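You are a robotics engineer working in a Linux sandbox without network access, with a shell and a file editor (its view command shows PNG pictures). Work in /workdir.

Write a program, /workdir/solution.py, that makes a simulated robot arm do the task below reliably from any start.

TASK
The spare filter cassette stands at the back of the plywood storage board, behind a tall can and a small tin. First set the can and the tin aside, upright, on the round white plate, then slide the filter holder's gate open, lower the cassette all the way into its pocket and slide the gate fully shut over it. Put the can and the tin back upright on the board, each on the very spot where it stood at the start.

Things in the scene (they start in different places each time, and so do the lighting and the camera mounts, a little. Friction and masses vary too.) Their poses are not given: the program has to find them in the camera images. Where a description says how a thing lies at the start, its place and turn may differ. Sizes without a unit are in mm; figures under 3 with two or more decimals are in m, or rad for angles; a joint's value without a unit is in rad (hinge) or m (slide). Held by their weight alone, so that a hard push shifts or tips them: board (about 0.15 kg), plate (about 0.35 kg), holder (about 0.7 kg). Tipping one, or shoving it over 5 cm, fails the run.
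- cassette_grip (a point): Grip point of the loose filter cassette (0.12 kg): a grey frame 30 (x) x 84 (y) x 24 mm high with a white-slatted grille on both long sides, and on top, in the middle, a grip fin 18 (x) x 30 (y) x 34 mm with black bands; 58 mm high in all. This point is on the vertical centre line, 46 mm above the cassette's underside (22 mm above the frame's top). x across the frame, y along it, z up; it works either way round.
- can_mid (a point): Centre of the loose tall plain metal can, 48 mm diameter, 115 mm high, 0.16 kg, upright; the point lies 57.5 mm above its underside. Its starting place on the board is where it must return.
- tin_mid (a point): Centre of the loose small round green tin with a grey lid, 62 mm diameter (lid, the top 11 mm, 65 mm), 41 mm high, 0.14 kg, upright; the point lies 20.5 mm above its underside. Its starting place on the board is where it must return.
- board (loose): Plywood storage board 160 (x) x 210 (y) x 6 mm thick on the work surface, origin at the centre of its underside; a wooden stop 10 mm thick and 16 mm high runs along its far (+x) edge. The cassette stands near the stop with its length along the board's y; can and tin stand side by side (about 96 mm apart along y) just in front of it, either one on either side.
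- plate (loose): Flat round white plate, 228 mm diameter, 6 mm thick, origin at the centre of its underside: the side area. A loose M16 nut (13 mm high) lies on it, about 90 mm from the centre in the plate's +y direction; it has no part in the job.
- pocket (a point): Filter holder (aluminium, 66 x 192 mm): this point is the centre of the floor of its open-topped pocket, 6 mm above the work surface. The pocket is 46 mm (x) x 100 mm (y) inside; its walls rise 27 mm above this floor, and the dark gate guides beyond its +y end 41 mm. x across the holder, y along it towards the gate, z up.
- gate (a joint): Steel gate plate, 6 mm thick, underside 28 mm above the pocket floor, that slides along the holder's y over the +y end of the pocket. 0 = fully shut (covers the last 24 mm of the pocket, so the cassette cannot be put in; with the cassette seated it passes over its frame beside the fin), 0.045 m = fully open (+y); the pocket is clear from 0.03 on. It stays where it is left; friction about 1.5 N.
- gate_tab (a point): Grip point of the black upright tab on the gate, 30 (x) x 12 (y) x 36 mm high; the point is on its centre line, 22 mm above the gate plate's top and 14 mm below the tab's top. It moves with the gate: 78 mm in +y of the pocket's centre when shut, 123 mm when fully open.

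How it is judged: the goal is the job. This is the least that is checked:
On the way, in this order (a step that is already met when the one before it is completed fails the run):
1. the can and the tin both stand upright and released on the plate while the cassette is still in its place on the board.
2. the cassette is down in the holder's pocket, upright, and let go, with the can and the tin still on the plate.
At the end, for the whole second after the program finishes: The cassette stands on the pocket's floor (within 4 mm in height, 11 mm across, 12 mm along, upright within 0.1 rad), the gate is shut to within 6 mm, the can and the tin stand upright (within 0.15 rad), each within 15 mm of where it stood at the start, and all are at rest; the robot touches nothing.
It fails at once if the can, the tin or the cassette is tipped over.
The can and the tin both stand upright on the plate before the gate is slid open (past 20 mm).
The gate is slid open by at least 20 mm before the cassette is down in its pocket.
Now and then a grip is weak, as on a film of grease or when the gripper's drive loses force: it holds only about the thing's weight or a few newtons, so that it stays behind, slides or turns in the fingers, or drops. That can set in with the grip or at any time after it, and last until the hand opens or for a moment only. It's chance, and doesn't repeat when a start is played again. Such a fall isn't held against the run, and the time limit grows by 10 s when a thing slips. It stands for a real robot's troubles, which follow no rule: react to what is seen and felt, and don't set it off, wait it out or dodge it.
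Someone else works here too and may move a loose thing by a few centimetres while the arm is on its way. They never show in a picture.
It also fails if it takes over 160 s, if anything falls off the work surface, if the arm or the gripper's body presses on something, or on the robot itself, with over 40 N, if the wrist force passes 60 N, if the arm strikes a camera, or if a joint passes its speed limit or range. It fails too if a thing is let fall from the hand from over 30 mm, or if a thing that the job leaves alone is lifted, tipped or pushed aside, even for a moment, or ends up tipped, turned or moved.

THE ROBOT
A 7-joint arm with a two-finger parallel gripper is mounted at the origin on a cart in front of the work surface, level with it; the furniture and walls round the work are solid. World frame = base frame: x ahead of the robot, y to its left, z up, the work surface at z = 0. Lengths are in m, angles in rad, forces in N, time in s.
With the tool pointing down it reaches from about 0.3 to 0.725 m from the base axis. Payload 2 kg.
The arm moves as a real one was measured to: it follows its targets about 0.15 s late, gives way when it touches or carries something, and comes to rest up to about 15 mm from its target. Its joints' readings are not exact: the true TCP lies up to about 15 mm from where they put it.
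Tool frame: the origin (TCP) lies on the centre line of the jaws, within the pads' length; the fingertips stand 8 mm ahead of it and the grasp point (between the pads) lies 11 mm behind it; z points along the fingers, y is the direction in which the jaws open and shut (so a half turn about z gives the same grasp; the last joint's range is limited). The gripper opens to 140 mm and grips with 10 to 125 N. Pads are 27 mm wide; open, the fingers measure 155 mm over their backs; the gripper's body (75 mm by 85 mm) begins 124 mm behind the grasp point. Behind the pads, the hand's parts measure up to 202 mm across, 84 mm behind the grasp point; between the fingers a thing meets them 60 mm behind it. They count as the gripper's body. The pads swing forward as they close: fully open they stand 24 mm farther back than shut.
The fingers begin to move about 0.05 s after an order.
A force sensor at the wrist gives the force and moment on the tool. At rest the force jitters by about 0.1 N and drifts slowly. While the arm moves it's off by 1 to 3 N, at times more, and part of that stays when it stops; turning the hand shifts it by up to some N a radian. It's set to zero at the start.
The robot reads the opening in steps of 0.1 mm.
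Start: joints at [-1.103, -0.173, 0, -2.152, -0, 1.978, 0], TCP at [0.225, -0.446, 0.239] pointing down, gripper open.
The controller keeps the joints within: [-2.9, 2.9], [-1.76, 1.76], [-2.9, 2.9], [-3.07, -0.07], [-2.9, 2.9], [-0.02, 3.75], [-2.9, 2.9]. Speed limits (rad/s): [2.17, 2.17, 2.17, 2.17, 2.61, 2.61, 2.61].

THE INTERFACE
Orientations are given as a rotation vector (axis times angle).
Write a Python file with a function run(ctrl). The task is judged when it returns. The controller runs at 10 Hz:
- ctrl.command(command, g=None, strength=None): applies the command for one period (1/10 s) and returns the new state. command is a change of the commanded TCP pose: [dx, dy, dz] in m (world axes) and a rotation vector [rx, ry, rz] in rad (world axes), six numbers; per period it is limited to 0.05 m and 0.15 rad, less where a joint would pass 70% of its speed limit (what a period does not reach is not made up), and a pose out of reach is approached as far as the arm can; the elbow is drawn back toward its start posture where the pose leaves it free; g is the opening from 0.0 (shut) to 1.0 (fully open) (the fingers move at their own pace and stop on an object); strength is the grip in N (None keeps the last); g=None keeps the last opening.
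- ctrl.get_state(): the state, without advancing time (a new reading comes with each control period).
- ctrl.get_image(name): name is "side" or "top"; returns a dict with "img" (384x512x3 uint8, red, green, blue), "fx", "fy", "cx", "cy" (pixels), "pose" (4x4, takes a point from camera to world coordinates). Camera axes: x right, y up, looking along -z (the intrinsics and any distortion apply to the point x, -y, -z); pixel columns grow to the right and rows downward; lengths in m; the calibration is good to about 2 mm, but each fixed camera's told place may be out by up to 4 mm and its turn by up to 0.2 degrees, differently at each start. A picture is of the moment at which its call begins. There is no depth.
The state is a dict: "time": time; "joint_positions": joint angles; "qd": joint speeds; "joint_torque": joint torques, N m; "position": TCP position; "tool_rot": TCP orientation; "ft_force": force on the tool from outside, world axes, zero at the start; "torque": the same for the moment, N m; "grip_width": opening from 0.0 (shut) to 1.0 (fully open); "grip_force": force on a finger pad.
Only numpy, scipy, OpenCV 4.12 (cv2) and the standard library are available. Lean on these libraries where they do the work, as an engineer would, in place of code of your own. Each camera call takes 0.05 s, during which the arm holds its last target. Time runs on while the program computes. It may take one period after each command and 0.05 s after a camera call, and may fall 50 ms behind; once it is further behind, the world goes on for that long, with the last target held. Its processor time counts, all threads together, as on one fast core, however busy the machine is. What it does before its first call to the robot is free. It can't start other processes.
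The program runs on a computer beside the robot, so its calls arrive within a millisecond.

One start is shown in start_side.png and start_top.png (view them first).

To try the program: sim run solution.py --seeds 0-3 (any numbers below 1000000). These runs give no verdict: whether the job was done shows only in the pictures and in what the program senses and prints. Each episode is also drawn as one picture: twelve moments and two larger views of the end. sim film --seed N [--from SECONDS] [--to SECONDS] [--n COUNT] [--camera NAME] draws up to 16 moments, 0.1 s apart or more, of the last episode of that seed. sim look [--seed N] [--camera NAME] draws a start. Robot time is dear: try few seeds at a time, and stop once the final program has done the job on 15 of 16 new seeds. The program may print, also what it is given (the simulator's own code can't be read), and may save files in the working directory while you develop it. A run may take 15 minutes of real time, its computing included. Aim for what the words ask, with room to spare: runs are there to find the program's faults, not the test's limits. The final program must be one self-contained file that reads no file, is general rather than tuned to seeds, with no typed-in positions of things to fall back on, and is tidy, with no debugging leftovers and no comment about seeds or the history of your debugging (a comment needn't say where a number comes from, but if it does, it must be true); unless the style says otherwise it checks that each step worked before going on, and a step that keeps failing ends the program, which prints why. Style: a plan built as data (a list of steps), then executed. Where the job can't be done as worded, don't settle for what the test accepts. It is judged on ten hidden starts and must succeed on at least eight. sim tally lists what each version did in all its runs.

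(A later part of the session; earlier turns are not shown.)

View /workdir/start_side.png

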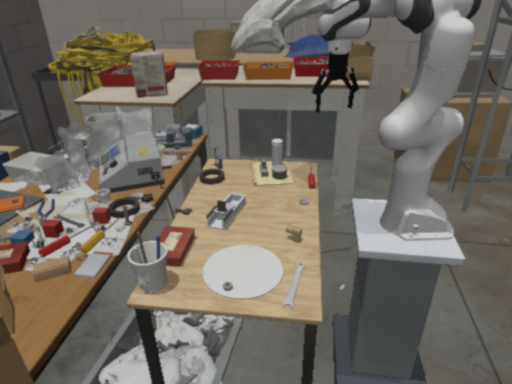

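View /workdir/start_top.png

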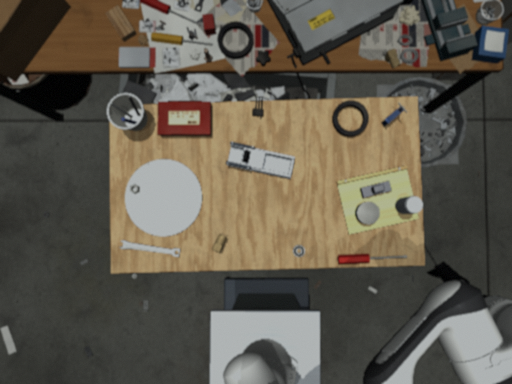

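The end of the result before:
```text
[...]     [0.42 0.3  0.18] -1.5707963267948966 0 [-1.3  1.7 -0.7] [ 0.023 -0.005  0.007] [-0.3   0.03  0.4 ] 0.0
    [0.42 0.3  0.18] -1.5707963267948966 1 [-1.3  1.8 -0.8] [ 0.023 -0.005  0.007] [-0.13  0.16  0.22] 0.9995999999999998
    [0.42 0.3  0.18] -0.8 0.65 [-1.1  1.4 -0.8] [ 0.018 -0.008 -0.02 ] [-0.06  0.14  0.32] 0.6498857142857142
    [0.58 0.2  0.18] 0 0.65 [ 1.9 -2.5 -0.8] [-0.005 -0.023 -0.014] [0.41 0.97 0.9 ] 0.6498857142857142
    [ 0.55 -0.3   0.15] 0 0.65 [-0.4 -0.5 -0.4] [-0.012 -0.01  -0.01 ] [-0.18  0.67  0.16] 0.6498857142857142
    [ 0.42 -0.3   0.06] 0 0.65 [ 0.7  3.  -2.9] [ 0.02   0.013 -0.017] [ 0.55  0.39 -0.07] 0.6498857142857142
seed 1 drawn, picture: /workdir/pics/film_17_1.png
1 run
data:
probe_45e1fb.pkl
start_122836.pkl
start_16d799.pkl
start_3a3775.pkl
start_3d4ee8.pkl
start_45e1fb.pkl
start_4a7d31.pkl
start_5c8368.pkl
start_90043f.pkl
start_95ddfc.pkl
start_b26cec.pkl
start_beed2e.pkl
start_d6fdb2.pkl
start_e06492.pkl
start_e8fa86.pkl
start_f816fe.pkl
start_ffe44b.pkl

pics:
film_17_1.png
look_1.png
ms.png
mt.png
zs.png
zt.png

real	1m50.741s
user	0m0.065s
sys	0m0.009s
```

```bash
cd /workdir; cat > dev/v2.py <<'E'
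import pickle,cv2,numpy as np
from scipy.spatial.transform import Rotation as R
d=pickle.load(open('data/probe_45e1fb.pkl','rb'))
def proj(c,p):
    T=np.array(c['pose']);q=(np.array(p)-T[:3,3])@T[:3,:3]
    return np.array([c['cx']+c['fx']*q[0]/-q[2],c['cy']+c['fy']*q[1]/q[2]])
for cam in('top','side'):
    O=[]
    for s in d['shots'][1:]:
        c=s[cam];p=s['state']['position'];u=proj(c,p);u0=proj(c,p+[0,0,.05]);k=4
        M=np.array([[k,0,200-k*u0[0]],[0,k,200-k*u0[1]]])
        im=cv2.warpAffine(c['img'][:,:,::-1],M,(400,400),flags=cv2.INTER_CUBIC)
        cv2.circle(im,tuple(np.round(M@np.r_[u,1]).astype(int).tolist()),3,(0,0,255),-1)
        O.append(im)
    cv2.imwrite(f'pics/g_{cam}.png',np.vstack([np.hstack(O[i:i+5]) for i in range(0,20,5)]))
E
python3 dev/v2.py; python3 -c "import matplotlib; print(matplotlib.__version__)"
```

View /workdir/pics/g_top.png

View /workdir/pics/g_side.png

```text
Traceback (most recent call last):
  File "<string>", line 1, in <module>
    import matplotlib; print(matplotlib.__version__)
    ^^^^^^^^^^^^^^^^^
ModuleNotFoundError: No module named 'matplotlib'
```

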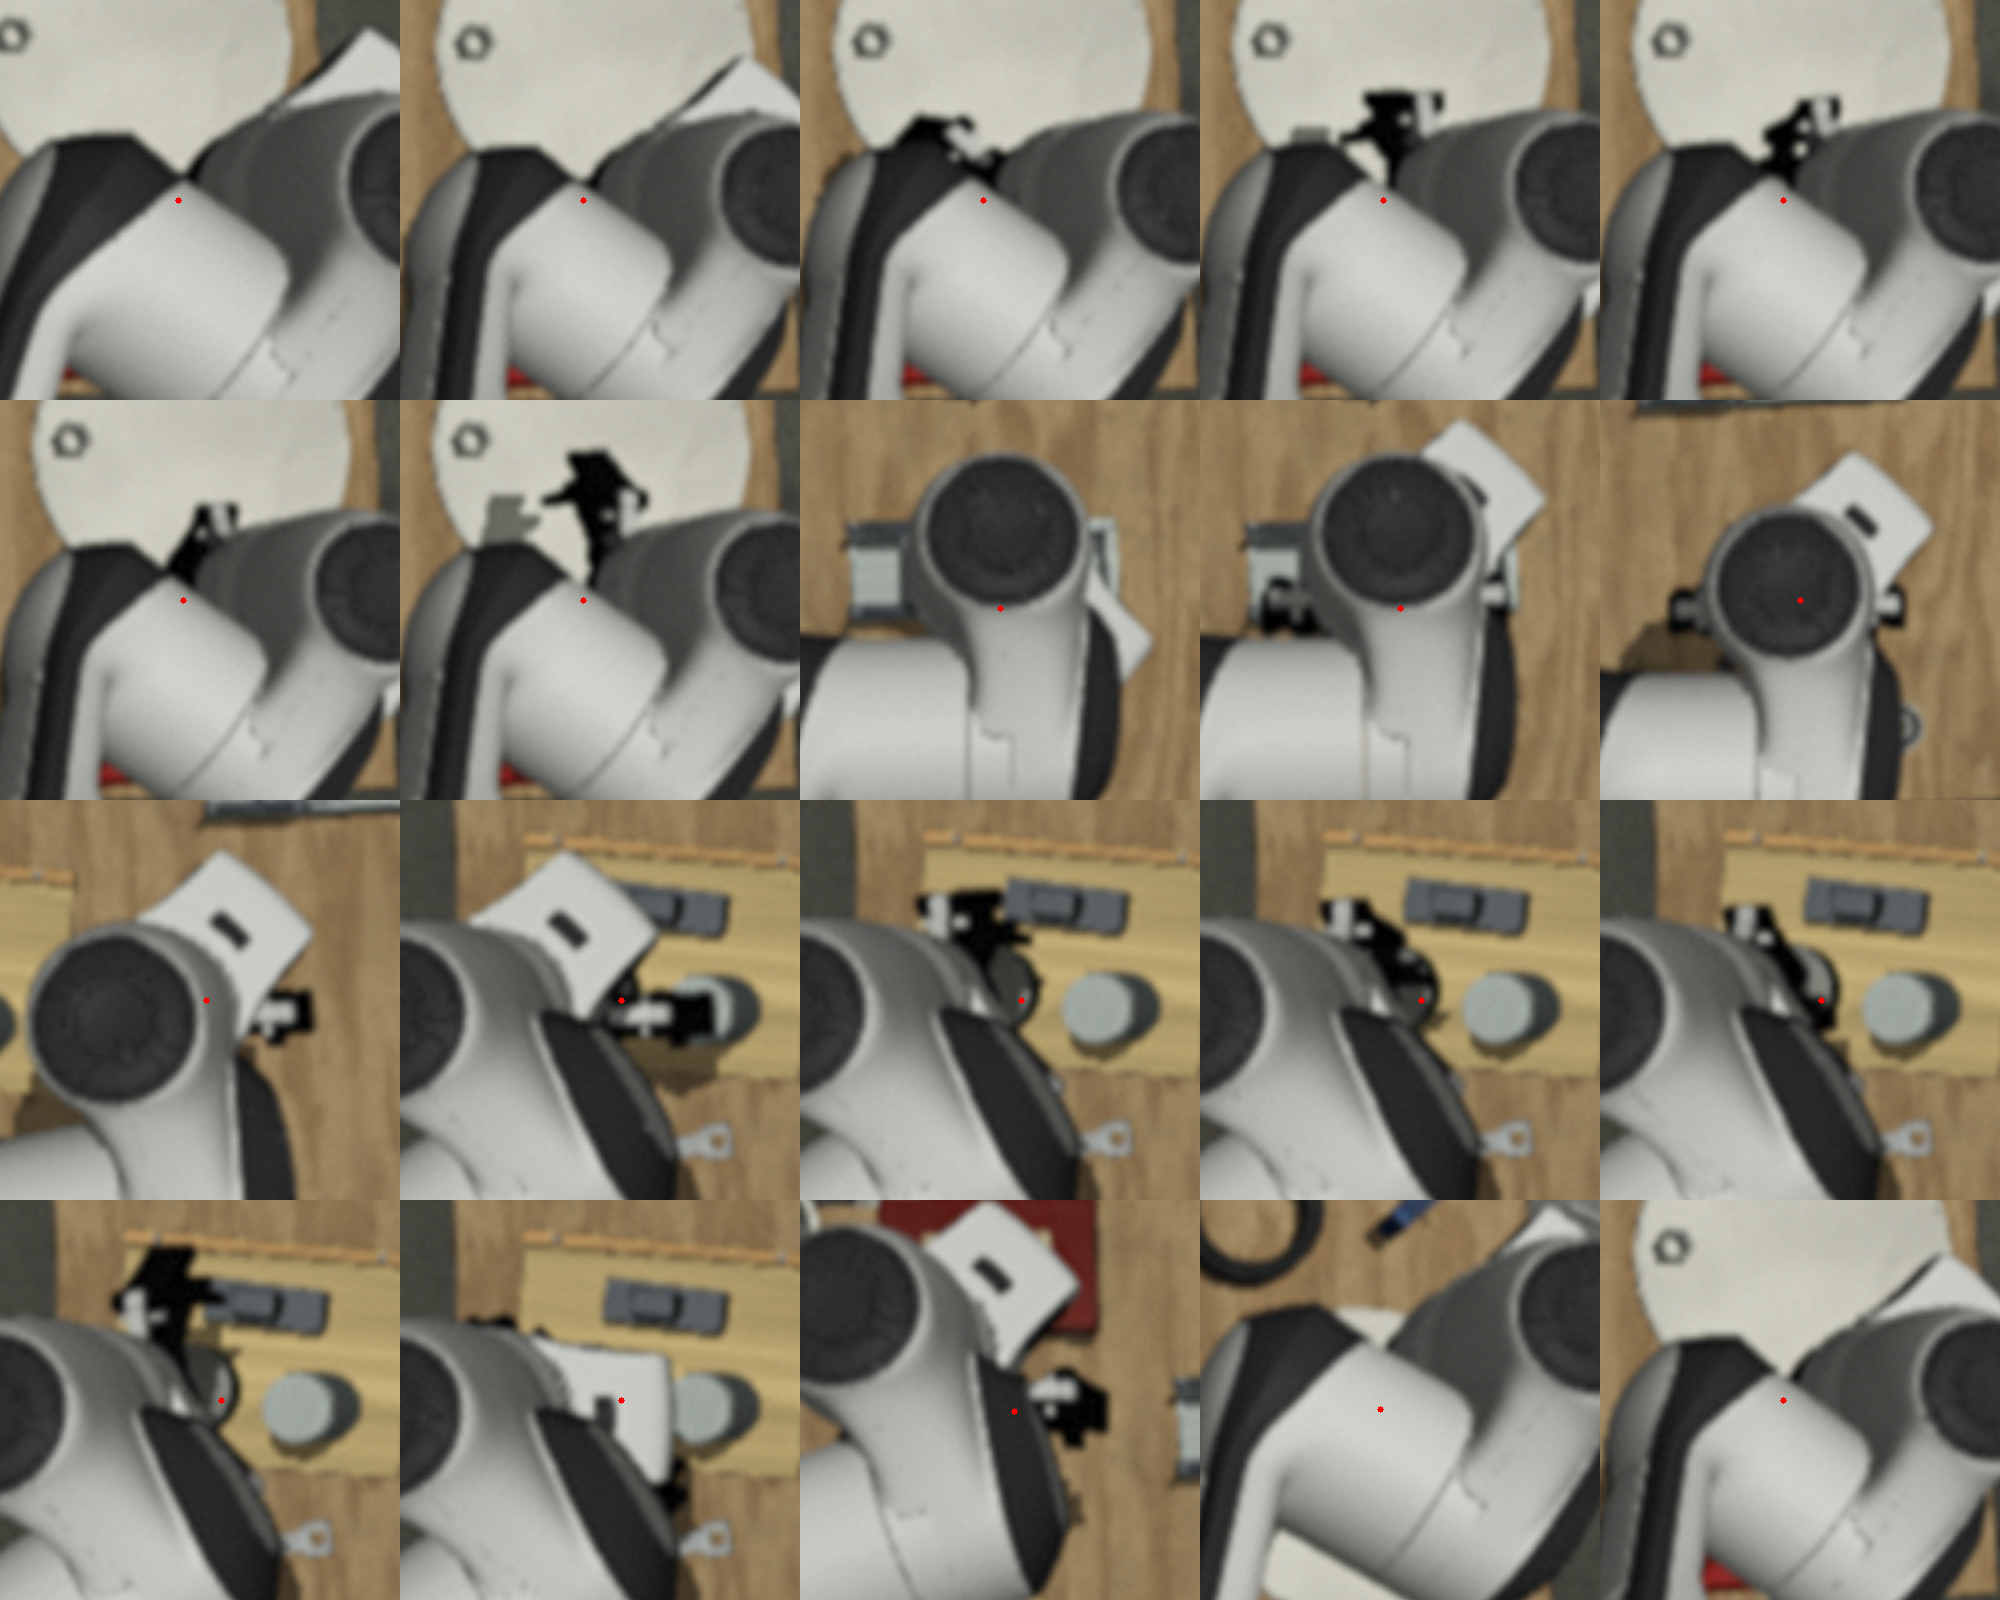

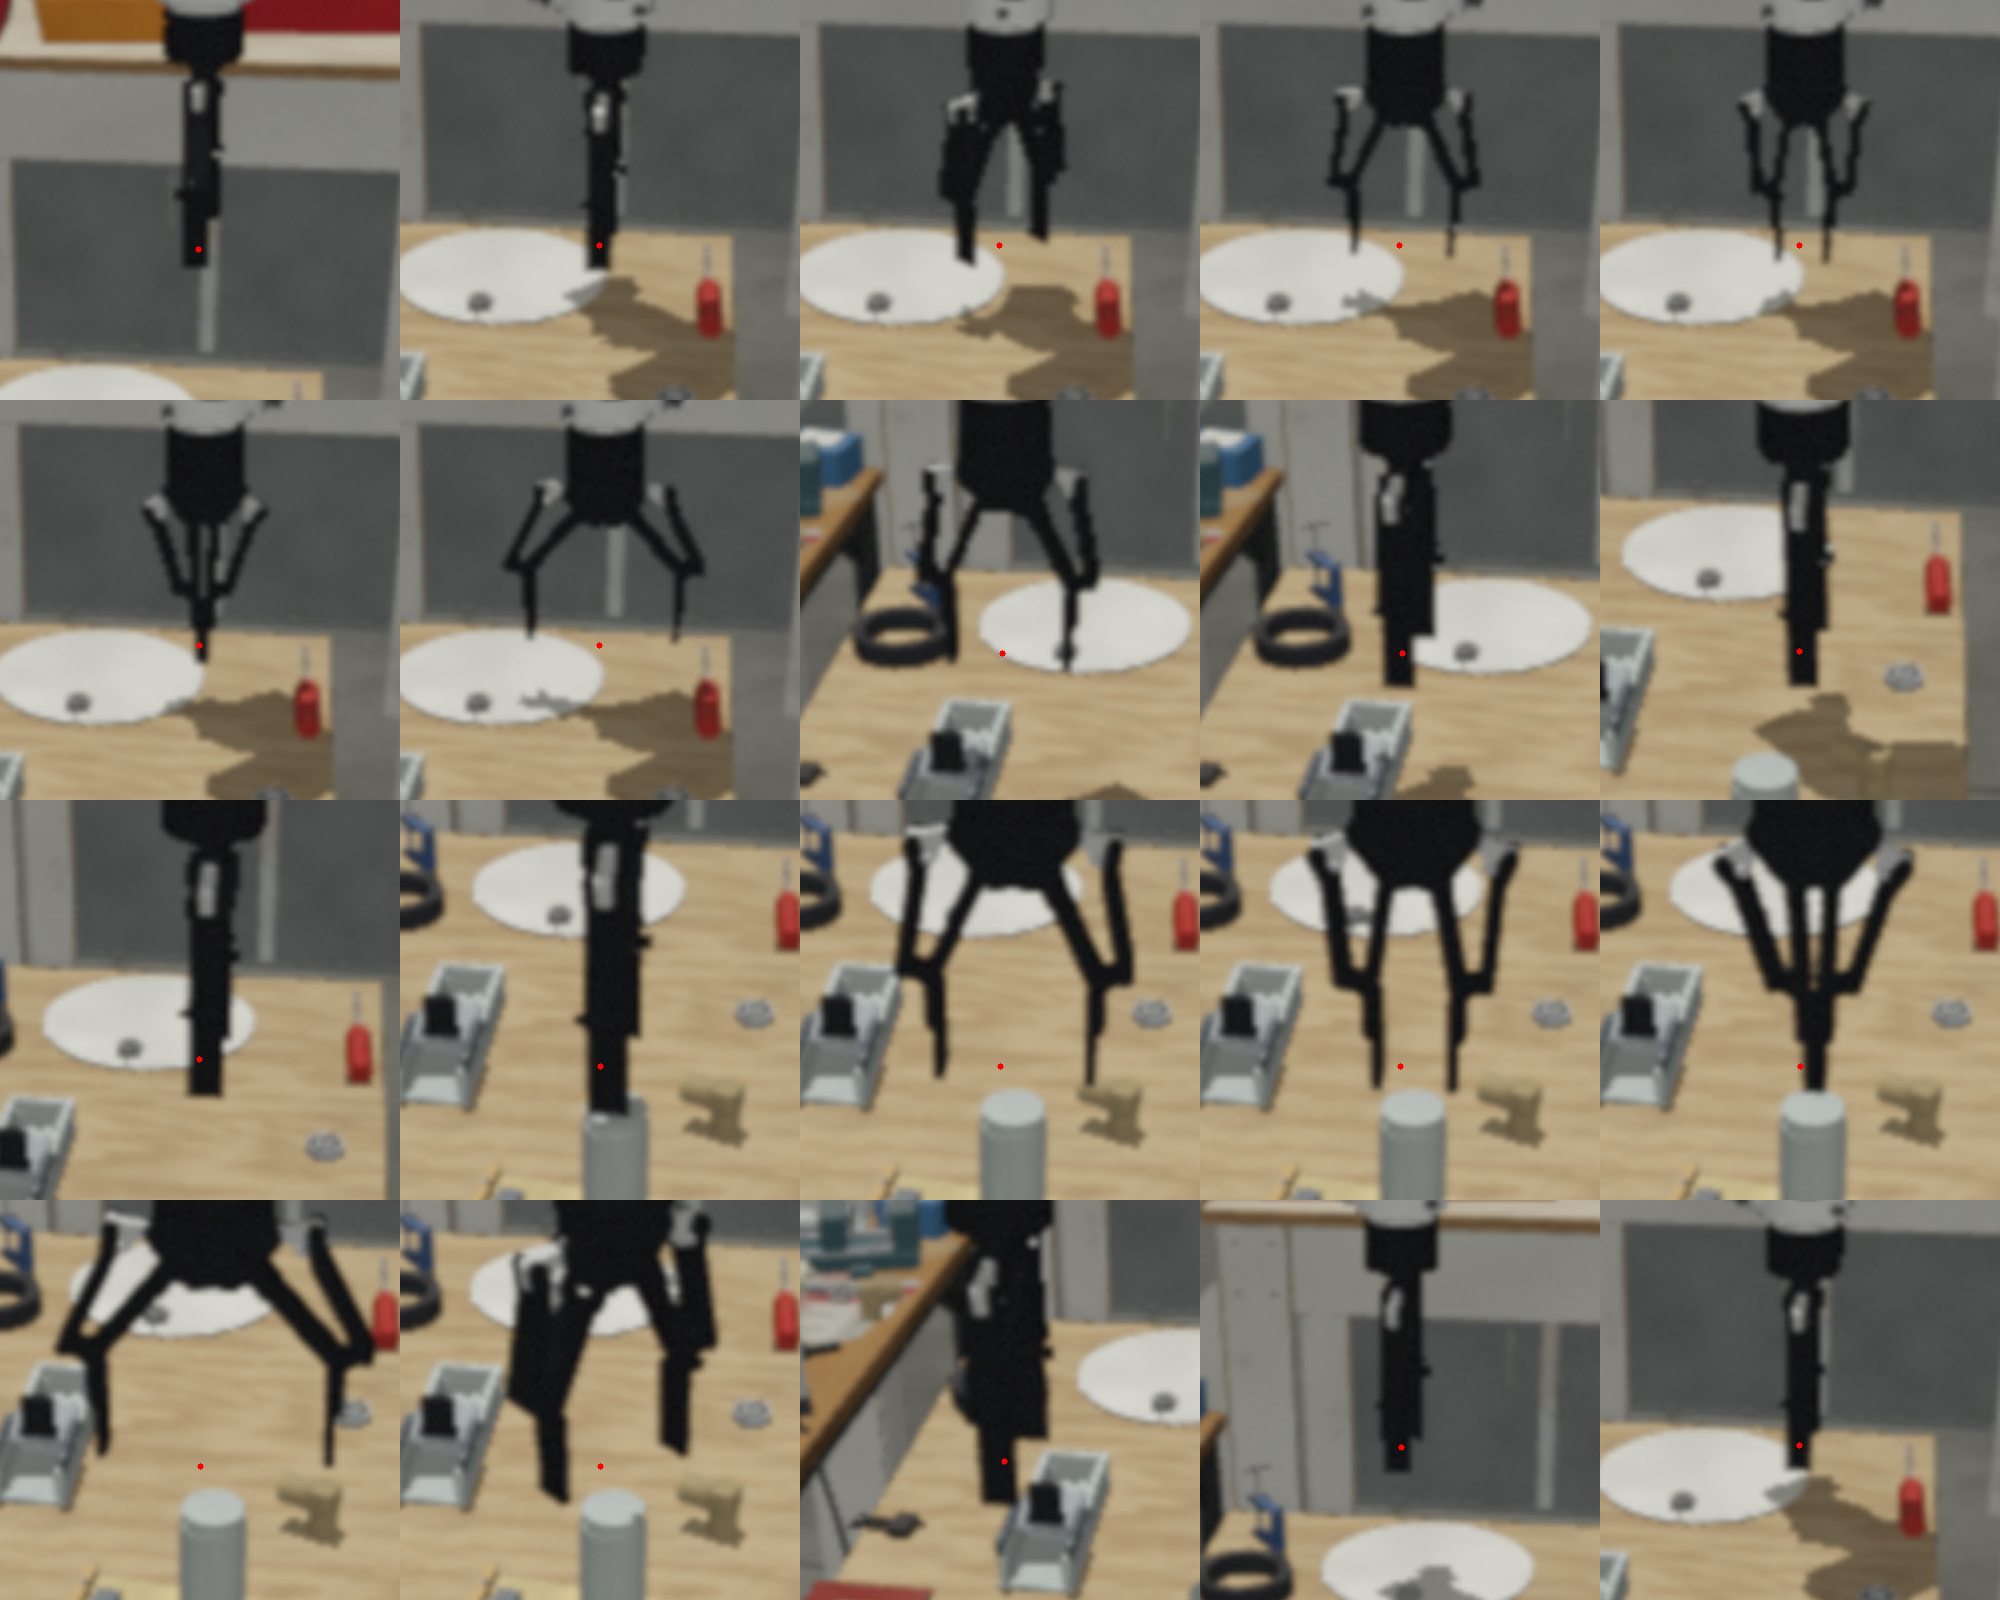

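```bash
cd /workdir; cat > dev/kin.py <<'E'
import pickle,numpy as np
from scipy.spatial.transform import Rotation as R
np.set_printoptions(precision=1,suppress=True,linewidth=200)
DH=[(0,.333,0),(0,0,-1),(0,.316,1),(.0825,0,1),(-.0825,.384,-1),(0,0,1),(.088,0,1)]
def fk(q):
    T=np.eye(4);F=[]
    for (a,d,s),t in zip(DH,q):
        ca,sa=(1,0) if s==0 else (0,s);c,sn=np.cos(t),np.sin(t)
        T=T@np.array([[c,-sn,0,a],[sn*ca,c*ca,-sa,-d*sa],[sn*sa,c*sa,ca,d*ca],[0,0,0,1]]);F.append(T)
    return F
d=pickle.load(open('data/probe_45e1fb.pkl','rb'));L=d['log']
for s in L[::60]:
    T=fk(s['joint_positions'])[-1]
    print((T[:3,:3].T@(s['position']-T[:3,3])*1e3).round(2).tolist(),R.from_matrix(T[:3,:3].T@R.from_rotvec(s['tool_rot']).as_matrix()).as_rotvec().round(4).tolist(),s['joint_positions'].round(3).tolist())
for s in L[:50]+L[130:215]:
    F=fk(s['joint_positions']);p=s['position']
    J=np.array([np.r_[np.cross(T[:3,2],p-T[:3,3]),T[:3,2]] for T in F]).T
    e=np.r_[s['cp']-p,(R.from_rotvec(s['cr'])*R.from_rotvec(s['tool_rot']).inv()).as_rotvec()]
    dq=np.linalg.solve(J[:,[0,1,3,4,5,6]],e)
    print('%.1f'%s['time'],p*1e3,e[:3]*1e3,dq*1e3,s['qd']*100,s['ft_force'],'%.2f'%s['grip_width'])
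E
python3 dev/kin.py
```

```text
[0.0, -0.0, 342.87] [0.0, -0.0, -0.0] [-1.103, -0.174, 0.0, -2.153, 0.0, 1.978, 0.0]
[-0.0, -0.0, 342.87] [0.0, -0.0, 0.0] [-0.641, 0.106, 0.02, -2.32, 0.005, 2.409, 0.16]
[-0.0, -0.0, 342.87] [0.0, -0.0, -0.0] [-0.607, 0.106, -0.014, -2.32, 0.005, 2.409, 0.934]
[-0.0, -0.0, 342.87] [0.0, -0.0, 0.0] [-0.129, 0.067, 0.13, -2.169, -0.0, 2.253, 0.423]
[-0.0, -0.0, 342.87] [0.0, -0.0, -0.0] [0.312, -0.148, 0.266, -2.279, 0.043, 2.16, 0.535]
[-0.0, 0.0, 342.87] [-0.0, -0.0, -0.0] [0.549, -0.092, 0.065, -2.224, 0.026, 2.149, 2.164]
[-0.0, -0.0, 342.87] [0.0, -0.0, 0.0] [0.517, 0.064, -0.105, -2.036, 0.008, 2.132, 0.74]
[0.0, -0.0, 342.87] [0.0, 0.0, 0.0] [-0.43, 0.164, -0.174, -2.209, 0.044, 2.327, -0.608]
0.2 [ 225.2 -445.7  238.8] [ 1.6  1.2 -0.3] [ 3.8 -0.8 -1.7  0.   0.9 -5. ] [-0.  -0.  -0.1  0.1 -0.1  0.   0.1] [-0.1 -0.1 -0.1] 1.00
0.3 [ 225.4 -445.6  238.8] [ 5.8  4.4 -1.2] [ 14.2  -3.2  -6.5   0.1   3.4 -19.4] [ 0.   0.2  2.  -0.3  0.2  0.1  0.1] [-0.6 -0.2  0.3] 1.00
0.4 [ 227.8 -443.9  238.3] [10.4  7.9 -2.1] [ 25.2  -6.7 -12.9   1.    7.3 -40.8] [ 4.2 -0.3  6.1 -1.9  0.1 -0.1 -5.8] [-0.5 -0.5  0.9] 1.00
0.5 [ 233.7 -439.4  236.9] [13.7 10.4 -2.6] [ 32.9 -10.6 -18.9   2.4  12.4 -60.9] [ 10.2   0.1   8.8  -3.7   0.1   0.  -14.5] [-0.6  0.6  1. ] 1.00
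0.6 [ 242.4 -432.6  234.9] [16.2 11.8 -2.7] [ 37.8 -14.  -23.9   4.3  18.4 -78.8] [ 14.7  -0.1  10.5  -4.7  -0.    0.1 -22.5] [-0.2  0.2  0.2] 1.00
0.7 [ 252.7 -424.1  232.5] [18.5 12.8 -2.8] [ 42.  -16.4 -27.9   6.5  25.2 -93.7] [ 17.7   0.   11.6  -5.2   0.   -0.  -30. ] [ 0.2 -0.1 -1.1] 1.00
0.8 [ 264.1 -414.4  229.9] [20.9 13.5 -3.1] [  46.   -17.4  -30.5    8.7   32.5 -105.2] [ 20.    0.   12.3  -5.6  -0.    0.1 -36.2] [-0.4 -0.7  0.3] 1.00
0.9 [ 276.6 -404.   227.4] [23.1 14.  -3.4] [  49.1  -16.2  -31.    11.1   38.2 -114.1] [ 22.2  -0.   12.9  -6.3   0.1   4.4 -40.8] [-0.1  0.4  0.1] 1.00
1.0 [ 290.4 -393.2  224.7] [24.5 14.6 -3.8] [  50.8  -12.7  -28.5   13.5   40.  -120.7] [ 24.1   0.   13.5  -6.6   0.1   7.2 -44. ] [ 0.1 -0.5  1.4] 1.00
1.1 [ 304.8 -381.9  222.2] [25.5 14.7 -4.3] [  51.1   -6.7  -23.1   15.5   39.8 -125.1] [ 25.2  -0.   13.4  -6.8   0.9   8.5 -46.3] [-1.3  0.2 -0.1] 1.00
1.2 [ 319.5 -370.   219.8] [26.  14.2 -5. ] [  50.4    1.6  -15.6   16.    38.6 -126.7] [ 25.6   0.1  13.1  -5.9   1.8   8.9 -48.1] [ 0.2  0.4 -0.7] 1.00
1.3 [ 333.9 -358.   217.8] [26.2 13.2 -5.9] [  48.6   11.5   -6.9   15.7   36.7 -125.6] [ 25.4   1.7  12.3  -4.    1.4   8.7 -48.5] [-0.3  0.5  1.8] 1.00
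1.4 [ 348.1 -346.5  215.6] [25.9 12.1 -6.4] [  45.6   19.4    0.6   15.3   34.3 -122.1] [ 24.8   6.1  11.1  -0.1   0.8   8.9 -47.5] [ 1.1  1.2 -0.3] 1.00
1.5 [ 361.7 -335.9  212.6] [24.9 11.  -5.9] [  41.5   24.2    7.5   14.8   30.  -116.3] [ 23.8   9.    9.7  -0.1   0.3  10.6 -45.5] [ 0.4  0.5 -0.2] 1.00
1.6 [ 374.1 -326.1  208.8] [23.6  9.4 -4.4] [  36.4   27.    15.1   14.4   23.8 -108.1] [ 21.9   9.5   8.   -0.1  -0.   10.9 -42.7] [-0.4  2.4 -1.3] 1.00
1.7 [ 385.2 -317.1  205.5] [21.8  7.4 -2.9] [ 30.3  28.6  21.3  13.8  17.8 -97.4] [ 19.9   9.6   6.2   3.   -0.1   7.8 -38.4] [-0.5  0.3 -0.6] 1.00
1.8 [ 395.  -309.7  203.4] [19.   5.2 -2.2] [ 23.2  28.   22.9  13.   14.2 -84.2] [ 17.2   9.5   3.8   6.   -0.1   4.5 -33.5] [-0.3  1.8  1.2] 1.00
1.9 [ 403.  -304.1  202.1] [15.4  2.9 -1.8] [ 15.2  25.   21.   12.3  12.3 -68.5] [ 14.3   8.6   1.5   6.5   0.    2.3 -27.1] [1.1 1.3 0.9] 1.00
2.0 [ 408.7 -300.2  201.1] [11.3  0.2 -1.1] [  6.3  19.7  17.1  12.   11.  -50.3] [  9.5   6.7  -0.1   5.2   0.2   1.  -19.4] [ 0.7  1.1 -0.2] 1.00
2.1 [ 411.8 -298.2  200.4] [ 8.2 -1.8 -0.4] [ -0.3  14.5  13.2  12.   10.5 -35.3] [  3.6   4.   -0.1   3.2  -0.    0.1 -11.4] [0.7 1.1 0.1] 1.00
2.2 [ 412.8 -297.9  200.1] [ 7.2 -2.1 -0.1] [ -1.8  12.1  11.2  12.   10.4 -27.3] [-0.1  1.1 -0.2  1.4 -0.  -0.1 -5.8] [ 0.5  0.8 -0.4] 1.00
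2.3 [ 412.8 -298.2  200.2] [ 7.2 -1.8 -0.2] [ -1.4  11.8  10.6  12.   10.3 -23.2] [ 0.4  0.1 -0.8  0.2  0.  -0.1 -2.5] [ 0.6  1.  -0.1] 1.00
2.4 [ 412.8 -298.5  200.3] [ 7.2 -1.5 -0.3] [ -0.9  11.8  10.4  11.8  10.3 -21.3] [ 2.7 -0.1 -3.  -0.1 -0.1 -0.1 -1.1] [0.  0.7 0.2] 1.00
2.5 [ 412.8 -298.4  200.4] [ 7.2 -1.6 -0.4] [ -0.7  11.9  10.4  11.4  10.3 -20.5] [ 4.1  0.2 -4.1  0.2 -0.  -0.1 -0.1] [ 0.2  0.9 -0. ] 1.00
2.6 [ 412.9 -298.3  200.4] [ 7.1 -1.7 -0.4] [ -0.8  12.   10.4  10.9  10.3 -20.1] [ 4.7 -0.  -4.3 -0.1  0.2 -0.  -0.1] [ 0.1  0.9 -0.4] 1.00
2.7 [ 413.1 -298.1  200.4] [ 6.9 -1.9 -0.4] [ -0.9  12.   10.4  10.4  10.3 -19.7] [ 4.6  0.1 -4.3  0.   0.  -0.1 -0. ] [0.  1.  0.1] 1.00
2.8 [ 413.1 -298.1  200.5] [ 6.9 -1.9 -0.5] [ -0.9  12.1  10.4  10.   10.3 -19.4] [ 4.3  0.1 -4.2 -0.   0.   0.1 -0.1] [ 0.1  0.9 -0. ] 1.00
3.0 [ 413.2 -297.9  200.5] [ 6.8 -2.1 -5.3] [ -0.5  16.4   2.4   8.6  22.6 -18.2] [ 2.1  0.5 -1.9 -0.   0.2 -0.   0. ] [-0.4  0.9 -0.1] 0.93
3.1 [ 413.3 -297.8  199.3] [  6.7  -2.2 -16.9] [  0.1  25.5 -18.7   6.8  54.4 -16.6] [ 2.8  5.4 -2.5 -0.9 -0.1  4.4 -0. ] [-0.2  0.9  0.7] 0.75
3.2 [ 413.8 -297.7  192.5] [  6.2  -2.3 -28.8] [  0.7  34.3 -41.    4.1  87.6 -14.4] [  3.5  13.7  -2.9 -13.8   0.   24.6   0. ] [1.4 0.8 1. ] 0.65
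3.3 [ 413.9 -297.2  176.7] [  6.1  -2.8 -35.1] [  1.3  41.7 -50.8   0.5 108.6 -11.7] [  3.6  23.6  -3.1 -25.8   0.1  44.1  -0.2] [0.1 1.1 0.8] 0.65
3.4 [ 413.6 -296.1  154.2] [  6.4  -3.9 -35.8] [  1.5  46.7 -48.9  -4.2 116.4  -8.4] [  3.6  31.6  -3.3 -29.4   0.   56.1  -0.1] [ 0.8 -0.   0.7] 0.65
3.5 [ 413.6 -295.1  129.4] [  6.4  -4.9 -33.1] [  1.6  48.6 -40.8  -9.3 113.7  -4.9] [  3.6  35.7  -3.3 -26.5  -0.   59.4   0.1] [-0.5  1.  -0.6] 0.65
3.6 [ 413.8 -294.2  105.6] [  6.2  -5.8 -28. ] [  1.5  46.3 -30.2 -14.4 102.1  -1.5] [  3.5  35.9  -3.6 -21.2  -0.2  56.   -0. ] [ 0.3  0.5 -2.1] 0.65
3.7 [ 414.3 -293.6   85. ] [  5.7  -6.4 -20.2] [  1.3  37.4 -19.2 -18.4  82.1   1.3] [  3.5  32.4  -3.8 -14.5  -0.1  47.3  -0.1] [ 0.   0.2 -1.8] 0.65
3.8 [ 415.1 -293.3   69.3] [ 4.9 -6.7 -9.3] [  1.1  19.1  -9.6 -20.2  53.3   2.6] [ 3.5 24.5 -3.7 -7.5  0.1 33.1 -0. ] [ 1.1  0.7 -1. ] 0.65
3.9 [ 416.2 -293.7   60.3] [ 3.8 -6.3 -0.3] [  1.    1.1  -5.3 -20.2  29.5   2.8] [ 3.2 12.  -3.2 -0.9 -0.  14.8 -0. ] [-0.5  0.9 -1.3] 0.65
4.0 [ 417.2 -294.4   58.3] [ 2.8 -5.6  1.7] [  0.9  -4.1  -5.2 -19.9  21.6   2.6] [ 3.  -1.  -2.9  0.3 -0.1  2.1  0.1] [-0.1  1.  -0.6] 0.65
4.1 [ 418.  -294.9   58.5] [ 2.  -5.1  1.5] [  0.6  -4.   -5.3 -19.6  19.1   2.3] [ 3.   0.  -2.6  0.  -0.1  1.4 -0. ] [ 0.1  0.9 -0.3] 0.65
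4.2 [ 418.2 -295.    58.6] [ 1.8 -5.   1.4] [  0.4  -4.1  -5.4 -19.2  18.6   2. ] [ 2.7  0.2 -2.6 -0.   0.1 -0.   0.1] [ 0.2  0.8 -0. ] 0.65
4.3 [ 418.2 -295.    58.6] [ 1.8 -5.   1.4] [  0.3  -4.1  -5.4 -18.8  18.4   1.8] [ 2.5 -0.  -2.7 -0.  -0.1  0.1 -0. ] [ 0.  1. -0.] 0.65
4.4 [ 418.2 -295.1   58.6] [ 1.8 -4.9  1.4] [  0.4  -4.1  -5.4 -18.4  18.4   1.5] [ 2.7 -0.2 -2.4 -0.  -0.2 -0.1 -0.1] [0.1 0.8 0.1] 0.65
4.5 [ 418.1 -295.2   58.5] [ 1.9 -4.8  1.5] [  0.4  -4.1  -5.4 -18.   18.4   1.2] [ 2.5 -0.1 -2.4  0.   0.2 -0.   0. ] [0.2 1.  0.3] 0.65
4.6 [ 418.1 -295.2   58.5] [ 1.9 -4.8  1.5] [  0.5  -4.1  -5.3 -17.6  18.4   0.9] [ 2.7  0.  -2.4  0.1 -0.  -0.1  0.1] [ 0.4  0.8 -0.3] 0.65
4.8 [ 418.  -295.3   58.5] [ 2.  -4.7  1.5] [  0.3  -4.2  -5.4 -16.9  18.5  12. ] [ 1.1  0.  -1.2  0.  -0.1  0.1  0.1] [0.3 1.2 0. ] 0.65
4.9 [ 417.9 -295.4   58.5] [ 2.1 -4.6  1.5] [  0.5  -4.4  -5.7 -16.2  18.7  44. ] [ 1.6 -0.1 -2.4  0.1  0.1 -0.   0.1] [0.1 0.9 0.2] 0.65
5.0 [ 417.5 -296.    58.5] [ 2.5 -4.   1.5] [  1.4  -4.5  -6.  -15.1  19.1  85. ] [ 2.4  0.  -3.5  0.1 -0.2  0.1 19.5] [-0.2  0.2  0.5] 0.65
5.1 [ 417.3 -296.3   58.5] [ 2.7 -3.7  1.5] [  2.   -4.7  -6.1 -14.1  19.3 118.3] [ 3.8 -0.  -4.3  0.2 -0.2  0.  39.7] [ 0.3  1.3 -0.1] 0.65
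5.2 [ 417.3 -296.3   58.5] [ 2.7 -3.7  1.5] [  1.7  -4.8  -6.3 -13.1  19.5 143.7] [ 5.2  0.  -4.8  0.  -0.2 -0.  56.1] [0.1 0.9 0.2] 0.65
5.3 [ 417.3 -296.2   58.5] [ 2.7 -3.8  1.5] [  1.1  -4.8  -6.3 -12.1  19.5 162. ] [ 5.6 -0.1 -5.2  0.   0.  -0.  68.3] [0.  0.2 0.4] 0.65
13.8 [ 416.4 -297.5   58.3] [ 3.6 -2.5  1.7] [ 0.9 -4.5 -5.5 -2.6 18.4 14.2] [ 0.   0.   0.   0.1 -0.  -0.1  0. ] [-0.1  0.3  0.3] 1.00
13.9 [ 416.4 -297.5   58.4] [ 3.6 -2.5  1.6] [ 0.9 -4.5 -5.5 -2.6 18.4 14.2] [-0.  -0.  -0.1  0.  -0.1 -0.2  0.1] [-0.1  0.3  0.2] 1.00
14.1 [ 416.4 -297.5   58.3] [ 4.4 -0.6  2.1] [ 5.  -6.6 -6.8 -2.5 17.7 18.1] [ 0.   0.2  0.1 -0.  -0.   0.   0.4] [-0.4  0.3 -0.2] 0.93
14.2 [ 416.8 -297.    58.4] [6.6 4.6 3.4] [ 15.6 -12.4 -10.6  -2.5  15.6  28.5] [-0.1  0.   2.9  0.2  0.1  0.   3.2] [-0.1 -0.2  0.2] 0.75
14.3 [ 418.7 -294.2   58.4] [ 8.5 10.8  5.5] [ 27.8 -21.3 -16.2  -3.2  12.3  41.2] [ 0.2 -0.2  9.8  0.   0.1  0.   9.9] [-0.5 -0.8  0.3] 0.65
14.4 [ 423.4 -287.9   58.7] [ 9.  16.4  7.9] [ 37.8 -31.8 -22.6  -4.4   7.7  52.7] [ 6.5 -1.8 12.7  0.1  0.1 -0.2 18.2] [-0.7 -0.4  0.5] 0.65
14.5 [ 431.  -278.    60.4] [ 7.6 20.9  9.6] [ 44.5 -40.6 -28.6  -5.7   1.6  61.6] [13.8 -5.1 13.7 -0.2 -0.1  0.  25.9] [-1.1  0.7 -1.7] 0.65
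14.6 [ 440.2 -265.    63.5] [ 5.5 24.5 10.4] [ 49.2 -45.9 -31.4  -6.8  -6.3  68.8] [18.4 -9.2 14.9 -3.3 -0.   0.1 31.4] [ 0.4  0.  -0.7] 0.65
14.7 [ 449.6 -249.2   67.1] [ 4.1 27.  11.1] [ 53.3 -46.9 -28.6  -7.6 -15.9  75. ] [ 21.  -12.   16.1  -5.7   0.1   0.   35.8] [ 0.7 -0.5 -0.2] 0.65
14.8 [ 458.8 -231.4   71.2] [ 3.4 28.9 11.5] [ 57.  -44.6 -22.1  -8.2 -26.2  80.4] [ 23.  -12.8  17.5  -4.6  -0.1  -3.8  39.3] [ 0.5 -0.6 -0.1] 0.65
14.9 [ 467.5 -211.7   75.9] [ 3.7 29.8 11.6] [ 59.9 -40.2 -14.5  -8.3 -32.1  84.3] [ 24.6 -11.8  18.5  -0.8   0.   -9.   42.3] [ 0.1 -1.2  0.2] 0.65
15.0 [ 476.1 -190.7   80.9] [ 4.3 30.  11.6] [ 61.6 -33.9  -5.5  -8.3 -36.7  86.8] [ 26.  -11.2  19.   -0.   -0.   -8.9  44.3] [ 0.7 -1.2  1.4] 0.65
15.1 [ 484.1 -168.8   85.6] [ 5.6 29.5 11.9] [ 62.1 -25.2   7.3  -8.6 -43.1  88.1] [ 27.2 -10.   19.1   0.7   0.1  -8.3  45.7] [-0.7 -1.3  0.5] 0.65
15.2 [ 492.  -146.6   90.5] [ 6.8 28.5 12. ] [ 61.1 -15.5  20.4  -9.4 -48.9  88. ] [ 27.8  -6.4  18.3   6.9  -0.  -11.1  45.9] [-0.9 -1.  -1.7] 0.65
15.3 [ 500.6 -124.8   95.9] [ 7.1 27.3 11.4] [ 58.9  -7.   29.9 -10.8 -52.   86.8] [ 27.5  -1.8  16.9  13.5   0.  -13.3  44.9] [-0.8  1.  -0.9] 0.65
15.4 [ 509.3 -103.6  101.4] [ 7.  25.8 10.5] [ 55.8   0.6  36.8 -13.  -53.3  84.6] [ 27.2   0.2  15.2  16.5  -0.  -14.6  43.1] [ 0.8 -0.1  0.8] 0.65
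15.5 [517.1 -83.2 107.2] [ 7.1 23.7  8.9] [ 51.7   9.7  43.7 -15.8 -53.1  81.5] [ 26.5  -0.1  13.3  17.   -0.2 -15.   40.5] [ 0.5  0.3 -0.3] 0.65
15.6 [523.9 -64.  113.3] [ 7.5 21.   6.7] [ 46.6  20.1  50.4 -19.  -51.9  77.2] [ 25.2   0.1  11.   17.   -0.  -14.8  37.3] [-0.7 -0.1 -0.1] 0.65
15.7 [529.8 -46.4 119.2] [ 7.8 17.9  4.1] [ 40.6  30.4  56.1 -22.2 -49.8  71.8] [ 23.6   1.5   8.1  17.3   0.1 -13.6  33.3] [-0.8 -0.8 -0.9] 0.65
15.8 [535.2 -30.9 124. ] [ 7.6 14.3  2.1] [ 33.9  36.6  58.2 -25.2 -47.5  65.1] [ 21.9   6.    5.2  18.3  -0.1 -11.6  28.4] [ 0.1  0.4 -0.7] 0.65
15.9 [540.3 -17.8 127.1] [ 6.4 10.1  1.1] [ 26.5  36.6  55.5 -27.2 -45.   57. ] [19.3  9.4  2.2 18.5 -0.8 -9.8 23.3] [ 0.   0.4 -0.7] 0.65
16.0 [544.6  -7.8 128.9] [4.5 5.8 0.7] [ 18.6  31.9  48.4 -26.8 -41.7  47.2] [15.6 10.3  0.1 16.7 -1.8 -7.8 17.9] [ 0.5 -0.6  0.5] 0.65
16.1 [547.9  -0.9 129.7] [2.1 0.9 0.3] [  9.4  24.5  37.9 -25.  -36.8  35.6] [10.   8.2  0.  12.4 -1.4 -6.2 11.8] [-0.4 -0.1 -0.1] 0.65
16.2 [549.8   2.9 130. ] [ 0.2 -2.9 -0. ] [  2.4  18.1  28.6 -23.4 -32.   26.7] [ 3.9  5.   0.1  6.8 -0.9 -3.9  5.4] [-0.6  0.7  0.2] 0.65
16.3 [550.4   3.7 129.9] [-0.4 -3.7  0.1] [  1.   14.9  24.5 -22.7 -29.2  24. ] [ 2.4  1.7 -3.3  2.1 -0.  -1.9  0.2] [-0.1  0.7  0. ] 0.65
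16.4 [550.3   2.7 129.7] [-0.3 -2.7  0.3] [  2.8  14.1  23.5 -22.2 -28.   23.6] [ 4.1  0.2 -6.3  0.2  0.1 -0.7  0.1] [-0.1 -0.2  0. ] 0.65
16.5 [550.2   1.8 129.7] [-0.2 -1.8  0.3] [  4.   14.   23.4 -21.5 -27.5  23.1] [ 6.1  0.  -6.5  0.2 -0.  -0.3 -0.1] [-0.3 -0.3  0. ] 0.65
16.6 [550.2   1.8 129.7] [-0.2 -1.8  0.3] [  3.8  13.9  23.3 -20.8 -27.4  22.6] [ 7.1  0.1 -6.4  0.1  0.1  0.   0.1] [-0.2  0.  -0. ] 0.65
16.7 [550.2   2.  129.7] [-0.2 -2.   0.3] [  3.2  13.8  23.2 -20.1 -27.4  22.1] [ 7.   0.1 -6.4  0.1  0.1 -0.1  0. ] [-0.6  0.1  0.2] 0.65
16.8 [550.2   2.  129.7] [-0.2 -2.   0.3] [  3.   13.7  23.1 -19.4 -27.3  21.6] [ 6.4  0.  -6.3  0.2 -0.1 -0.   0. ] [-0.4  0.   0.1] 0.65
16.9 [550.2   1.9 129.6] [-0.2 -1.9  0.4] [  3.   13.6  23.1 -18.8 -27.3  21.2] [ 5.8 -0.1 -6.2  0.1  0.1 -0.1  0. ] [-0.1  0.1  0.1] 0.65
17.1 [550.2   1.7 129.6] [-0.2 -1.7  0.4] [  3.   13.5  23.  -17.7 -27.4  14.1] [ 3.  -0.1 -2.6 -0.1 -0.  -0.1  0. ] [-0.4  0.2  0.2] 0.65
17.2 [550.2   1.8 129.6] [-0.2 -1.8  0.4] [  2.7  13.5  23.1 -17.2 -27.6  -4.7] [ 4.1  0.  -3.7  0.1 -0.1  0.  -0. ] [-0.2 -0.1  0.1] 0.65
17.3 [550.3   2.  129.6] [-0.3 -2.   0.4] [  1.9  13.6  23.3 -16.4 -27.8 -34.4] [ 4.8 -0.1 -4.   0.1 -0.1 -0.1 -2.3] [-0.5  0.1 -0. ] 0.65
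17.4 [550.3   2.5 129.6] [-0.3 -2.5  0.4] [  0.8  13.6  23.4 -15.5 -28.  -63.5] [  4.8   0.1  -4.1  -0.    0.   -0.2 -19.3] [-0.2 -0.3 -0.1] 0.65
17.5 [550.3   2.6 129.6] [-0.3 -2.6  0.4] [  0.4  13.7  23.5 -14.8 -28.1 -86.2] [  3.9  -0.   -4.    0.2   0.    0.  -32.9] [ 0.1  0.2 -0.3] 0.65
17.6 [550.3   2.3 129.6] [-0.3 -2.3  0.4] [   0.6   13.7   23.6  -14.3  -28.3 -104.7] [  3.   -0.1  -3.4   0.1  -0.1  -0.  -43.7] [-0.3  0.1  0.4] 0.65
17.7 [550.3   2.1 129.6] [-0.3 -2.1  0.4] [   0.8   13.7   23.7  -13.7  -28.3 -120.6] [  2.9  -0.1  -3.   -0.1  -0.1   0.1 -52.7] [ 0.3  0.9 -0.5] 0.65
17.8 [550.3   2.  129.6] [-0.3 -2.   0.4] [   0.8   13.7   23.7  -13.3  -28.4 -134.6] [  2.7  -0.   -2.4   0.1  -0.1  -0.1 -60.2] [-0.3  0.1  0.1] 0.65
17.9 [550.3   2.  129.6] [-0.3 -2.   0.4] [   0.7   13.7   23.7  -12.9  -28.5 -146.6] [  2.2  -0.   -2.3   0.   -0.   -0.1 -67. ] [0.4 0.5 0.1] 0.65
18.0 [550.3   2.  129.6] [-0.3 -2.   0.4] [   0.6   13.7   23.7  -12.6  -28.5 -156.6] [  1.9   0.1  -2.2   0.2   0.1   0.1 -72.6] [0.  0.2 0.4] 0.65
18.1 [550.3   1.9 129.6] [-0.3 -1.9  0.4] [   0.6   13.7   23.7  -12.3  -28.5 -164.8] [  1.5  -0.   -1.7  -0.    0.    0.1 -77.2] [0.9 0.1 0.2] 0.65
18.2 [550.4   1.9 129.6] [-0.4 -1.9  0.4] [   0.7   13.7   23.7  -12.1  -28.6 -171. ] [  1.5  -0.1  -1.5  -0.    0.   -0.1 -80.9] [0.7 0.2 0.5] 0.65
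18.3 [550.4   1.8 129.6] [-0.4 -1.8  0.4] [   0.7   13.7   23.7  -11.9  -28.6 -175.3] [  1.3   0.1  -1.5  -0.1  -0.   -0.  -83.9] [ 0.5  0.7 -0. ] 0.65
18.4 [550.4   1.8 129.6] [-0.4 -1.8  0.4] [   0.7   13.7   23.6  -11.7  -28.6 -177.8] [  1.2   0.   -1.3   0.    0.   -0.  -85.7] [ 1.1 -0.2 -0.1] 0.65
18.5 [550.4   1.7 129.6] [-0.4 -1.7  0.4] [   0.7   13.7   23.6  -11.6  -28.6 -178.5] [  1.2  -0.1  -1.2   0.    0.   -0.  -86.4] [-0.3  0.5  0.9] 0.65
18.6 [550.4   1.7 129.6] [-0.4 -1.7  0.4] [   0.7   13.7   23.5  -11.5  -28.6 -177.2] [  1.   -0.   -1.3  -0.1  -0.2  -0.2 -86.6] [-0.3  0.4  0.2] 0.65
18.7 [550.5   1.7 129.7] [-0.5 -1.7  0.3] [   0.8   13.6   23.4  -11.4  -28.5 -174.1] [  1.3   0.   -1.2  -0.   -0.   -0.1 -85.3] [ 0.5 -0.1  0.4] 0.65
18.8 [550.5   1.6 129.7] [-0.5 -1.6  0.3] [   0.8   13.6   23.4  -11.3  -28.5 -169.1] [  1.   -0.1  -1.1  -0.    0.1   0.2 -83.7] [0.5 0.5 0.3] 0.65
18.9 [550.5   1.6 129.7] [-0.5 -1.6  0.3] [   0.9   13.6   23.3  -11.3  -28.4 -162.2] [  1.4   0.2  -1.2   0.    0.2  -0.  -80.6] [ 0.4 -0.1  0.9] 0.65
19.0 [550.5   1.6 129.7] [-0.5 -1.6  0.3] [   0.9   13.5   23.2  -11.2  -28.4 -153.5] [  1.2  -0.1  -1.3   0.1  -0.    0.  -76.5] [-0.   0.8 -0.5] 0.65
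19.1 [550.5   1.5 129.7] [-0.5 -1.5  0.3] [   1.    13.5   23.1  -11.2  -28.3 -142.9] [  1.5   0.   -1.4   0.   -0.1  -0.1 -71.6] [ 0.3  1.  -0.2] 0.65
19.2 [550.6   1.5 129.7] [-0.6 -1.5  0.3] [   1.1   13.4   23.   -11.2  -28.2 -130.5] [  1.5   0.1  -1.5   0.   -0.1  -0.  -65.9] [-0.1  0.3  0.2] 0.65
19.3 [550.6   1.5 129.7] [-0.6 -1.5  0.3] [   1.1   13.3   22.9  -11.2  -28.1 -116.2] [  1.6   0.   -1.8  -0.    0.    0.  -59.1] [ 0.3  0.4 -0.5] 0.65
19.4 [550.6   1.4 129.7] [-0.6 -1.4  0.3] [   1.2   13.3   22.7  -11.2  -28.  -100. ] [  2.   -0.   -1.9   0.   -0.1   0.1 -51.4] [ 0.8 -0.1 -0.1] 0.65
19.5 [550.6   1.4 129.7] [-0.6 -1.4  0.3] [  1.3  13.2  22.6 -11.2 -27.9 -82. ] [  2.3  -0.1  -2.2  -0.2  -0.   -0.1 -42.8] [0.1 0.9 0.5] 0.65
19.6 [550.6   1.3 129.7] [-0.6 -1.3  0.3] [  1.4  13.1  22.5 -11.1 -27.8 -62.2] [  2.4  -0.   -2.4   0.   -0.1   0.  -33.3] [0.1 0.5 0.6] 0.65
19.7 [550.6   1.3 129.7] [-0.6 -1.3  0.3] [  1.5  13.   22.3 -11.1 -27.7 -40.5] [  2.6   0.   -2.6  -0.1   0.    0.  -22.5] [-0.2  0.1  0.5] 0.65
19.8 [550.6   1.3 129.7] [-0.6 -1.3  0.3] [  1.5  12.9  22.2 -11.  -27.6 -23.6] [  3.   -0.1  -3.1   0.1  -0.2  -0.1 -12. ] [0.7 0.2 0.2] 0.65
19.9 [550.6   1.2 129.7] [-0.6 -1.2  0.3] [  1.5  12.9  22.2 -10.8 -27.5 -15.7] [ 3.3  0.1 -3.1  0.  -0.2  0.1 -5. ] [ 0.2  0.7 -0.3] 0.65
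20.0 [550.6   1.2 129.7] [-0.6 -1.2  0.3] [  1.4  12.8  22.1 -10.5 -27.5 -12.7] [ 3.3 -0.1 -3.2  0.1  0.1  0.  -2.2] [ 0.3  0.8 -0.1] 0.65
20.1 [550.6   1.2 129.7] [-0.6 -1.2  0.3] [  1.3  12.8  22.1 -10.2 -27.5 -11.5] [ 3.2 -0.  -3.2 -0.1 -0.  -0.1 -0.8] [ 0.2  0.7 -0.4] 0.65
20.2 [550.6   1.1 129.7] [-0.6 -1.1  0.3] [  1.3  12.8  22.1  -9.9 -27.5 -11.1] [ 3.1  0.  -3.1 -0.   0.1  0.1 -0.5] [0.2 0.8 0.3] 0.65
20.3 [550.6   1.1 129.7] [-0.6 -1.1  0.3] [  1.3  12.7  22.   -9.6 -27.5 -11. ] [ 2.9 -0.  -2.9  0.1  0.  -0.1 -0.2] [ 0.1  0.7 -0.4] 0.65
20.4 [550.7   1.  129.7] [-0.7 -1.   0.3] [  1.3  12.7  22.   -9.3 -27.5 -11.1] [ 2.7  0.1 -2.9 -0.1 -0.1  0.1 -0.2] [ 0.1  0.4 -0.1] 0.65
20.5 [550.7   1.  129.7] [-0.7 -1.   0.3] [  1.3  12.7  22.   -9.  -27.5 -11.2] [ 2.7  0.1 -2.7 -0.1  0.1 -0.  -0.1] [ 0.3  0.7 -0.1] 0.65
20.7 [550.7   0.9 129.7] [-5.1 -0.9 -1.8] [  1.    3.    3.8  -7.5 -18.8 -12.1] [ 1.5  0.  -1.2  0.1  0.   0.1 -0.1] [0.4 0.7 0.1] 0.65
20.8 [550.2   0.9 129.3] [-16.6  -0.9  -6.9] [  0.6 -22.8 -44.2  -4.5   4.4 -14.2] [ 1.6 -0.3 -1.7 -3.9 -0.1  0.1 -0.2] [0.9 0.2 0.9] 0.65
20.9 [544.1   0.8 124.1] [-27.8  -0.8  -9.6] [   0.2  -59.2 -102.3   -0.5   38.   -16.6] [  1.7  -1.3  -2.1 -21.3   0.1  -0.1  -0.7] [ 0.8 -1.3  0.6] 0.65
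21.0 [528.3   0.4 113.4] [-32.5  -0.4  -8.4] [   0.3  -94.2 -150.3    3.6   77.1  -18.7] [  1.6 -13.7  -2.2 -44.6  -0.2   2.8  -0.9] [1.1 1.8 0.2] 0.65
21.1 [507.9  -0.1 102. ] [-33.7   0.1  -7. ] [   0.8 -114.8 -175.8    7.8  102.4  -20.7] [  1.9 -29.5  -2.2 -66.2  -0.   23.4  -0.9] [ 1.2  0.9 -0.3] 0.65
21.2 [485.9  -0.8  91.8] [-32.2   0.8  -6.3] [   1.3 -118.1 -176.9   11.7  109.3  -22.5] [  2.2 -40.6  -2.2 -78.1  -0.   32.4  -1. ] [-0.2  1.6 -1.7] 0.65
21.3 [463.4  -1.5  82.8] [-27.    1.5  -5.2] [   1.6 -107.4 -157.6   15.1  103.4  -24. ] [  2.6 -43.6  -2.  -79.4   0.   35.1  -1. ] [ 0.8  0.6 -0. ] 0.65
21.4 [442.8  -2.1  74.8] [-18.4   2.1  -2.8] [   1.9  -87.2 -122.7   17.5   87.4  -25. ] [  2.8 -39.8  -2.  -70.    0.1  33.2  -0.7] [-1.2 -0.4  0. ] 0.65
21.5 [426.8  -2.6  68.9] [-6.8  2.6  1.1] [  2.  -59.8 -75.5  18.5  62.9 -25.1] [  2.6 -31.2  -2.1 -51.9   0.1  26.7  -0.5] [-1.4  0.5 -1.3] 0.65
21.6 [417.7  -3.   66.1] [2.3 3.  3.9] [  1.8 -34.6 -35.5  18.5  40.6 -25. ] [  2.2 -19.6  -1.9 -27.3  -0.1  15.9   0.1] [-1.8  0.1 -0.7] 0.65
21.7 [415.6  -3.1  66.5] [4.4 3.1 3.5] [  1.6 -20.7 -19.3  18.3  29.8 -24.8] [ 1.7 -8.6 -1.8 -6.9 -0.1  6.   0.1] [-0.3  0.6  0.3] 0.65
21.8 [416.6  -3.1  67.8] [3.4 3.1 2.2] [  1.6 -16.2 -17.1  17.9  26.6 -24.5] [ 1.5 -1.5 -1.9 -0.  -0.1  2.6  0.1] [0.7 1.  0.8] 0.65
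21.9 [417.2  -3.2  68. ] [2.8 3.2 2. ] [  1.9 -15.9 -17.   17.4  25.2 -24.2] [ 1.4  0.1 -1.6 -0.1 -0.1  0.8 -0. ] [0.4 1.  0.4] 0.65
22.0 [417.2  -3.2  68. ] [2.8 3.2 2. ] [  2.  -15.9 -17.   17.   25.  -23.9] [ 1.4 -0.1 -1.5 -0.   0.1  0.1 -0.1] [0.3 0.7 0.3] 0.65
22.1 [417.3  -3.1  68. ] [2.7 3.1 2. ] [  2.  -15.8 -17.1  16.6  25.  -23.6] [ 1.3  0.1 -1.3 -0.  -0.1 -0.   0.1] [0.3 0.9 0.2] 0.65
22.2 [417.3  -3.1  68. ] [2.7 3.1 2. ] [  2.  -15.8 -17.   16.2  25.  -23.3] [ 1.3  0.1 -1.5 -0.  -0.1  0.1  0.1] [0.3 0.7 0.5] 0.65
22.3 [417.3  -3.   68. ] [2.7 3.  2. ] [  1.9 -15.8 -17.   15.9  24.9 -23.1] [ 1.2  0.1 -1.5  0.  -0.1  0.1  0.1] [0.4 0.9 0.3] 0.65
22.5 [417.3  -2.9  68. ] [2.7 6.3 5.7] [ 10.  -24.4 -14.2  16.3  13.4 -15.4] [ 1.  -0.1 -0.4  0.   0.1 -0.1 -0.1] [0.1 0.5 0.3] 0.65
22.6 [417.6  -1.7  68.5] [ 2.4 14.3 15.4] [ 28.9 -46.4  -6.5  19.  -17.5   4.2] [ 5.8 -3.4  0.1 -0.  -0.   0.  -0.1] [ 0.2  0.7 -0. ] 0.65
```

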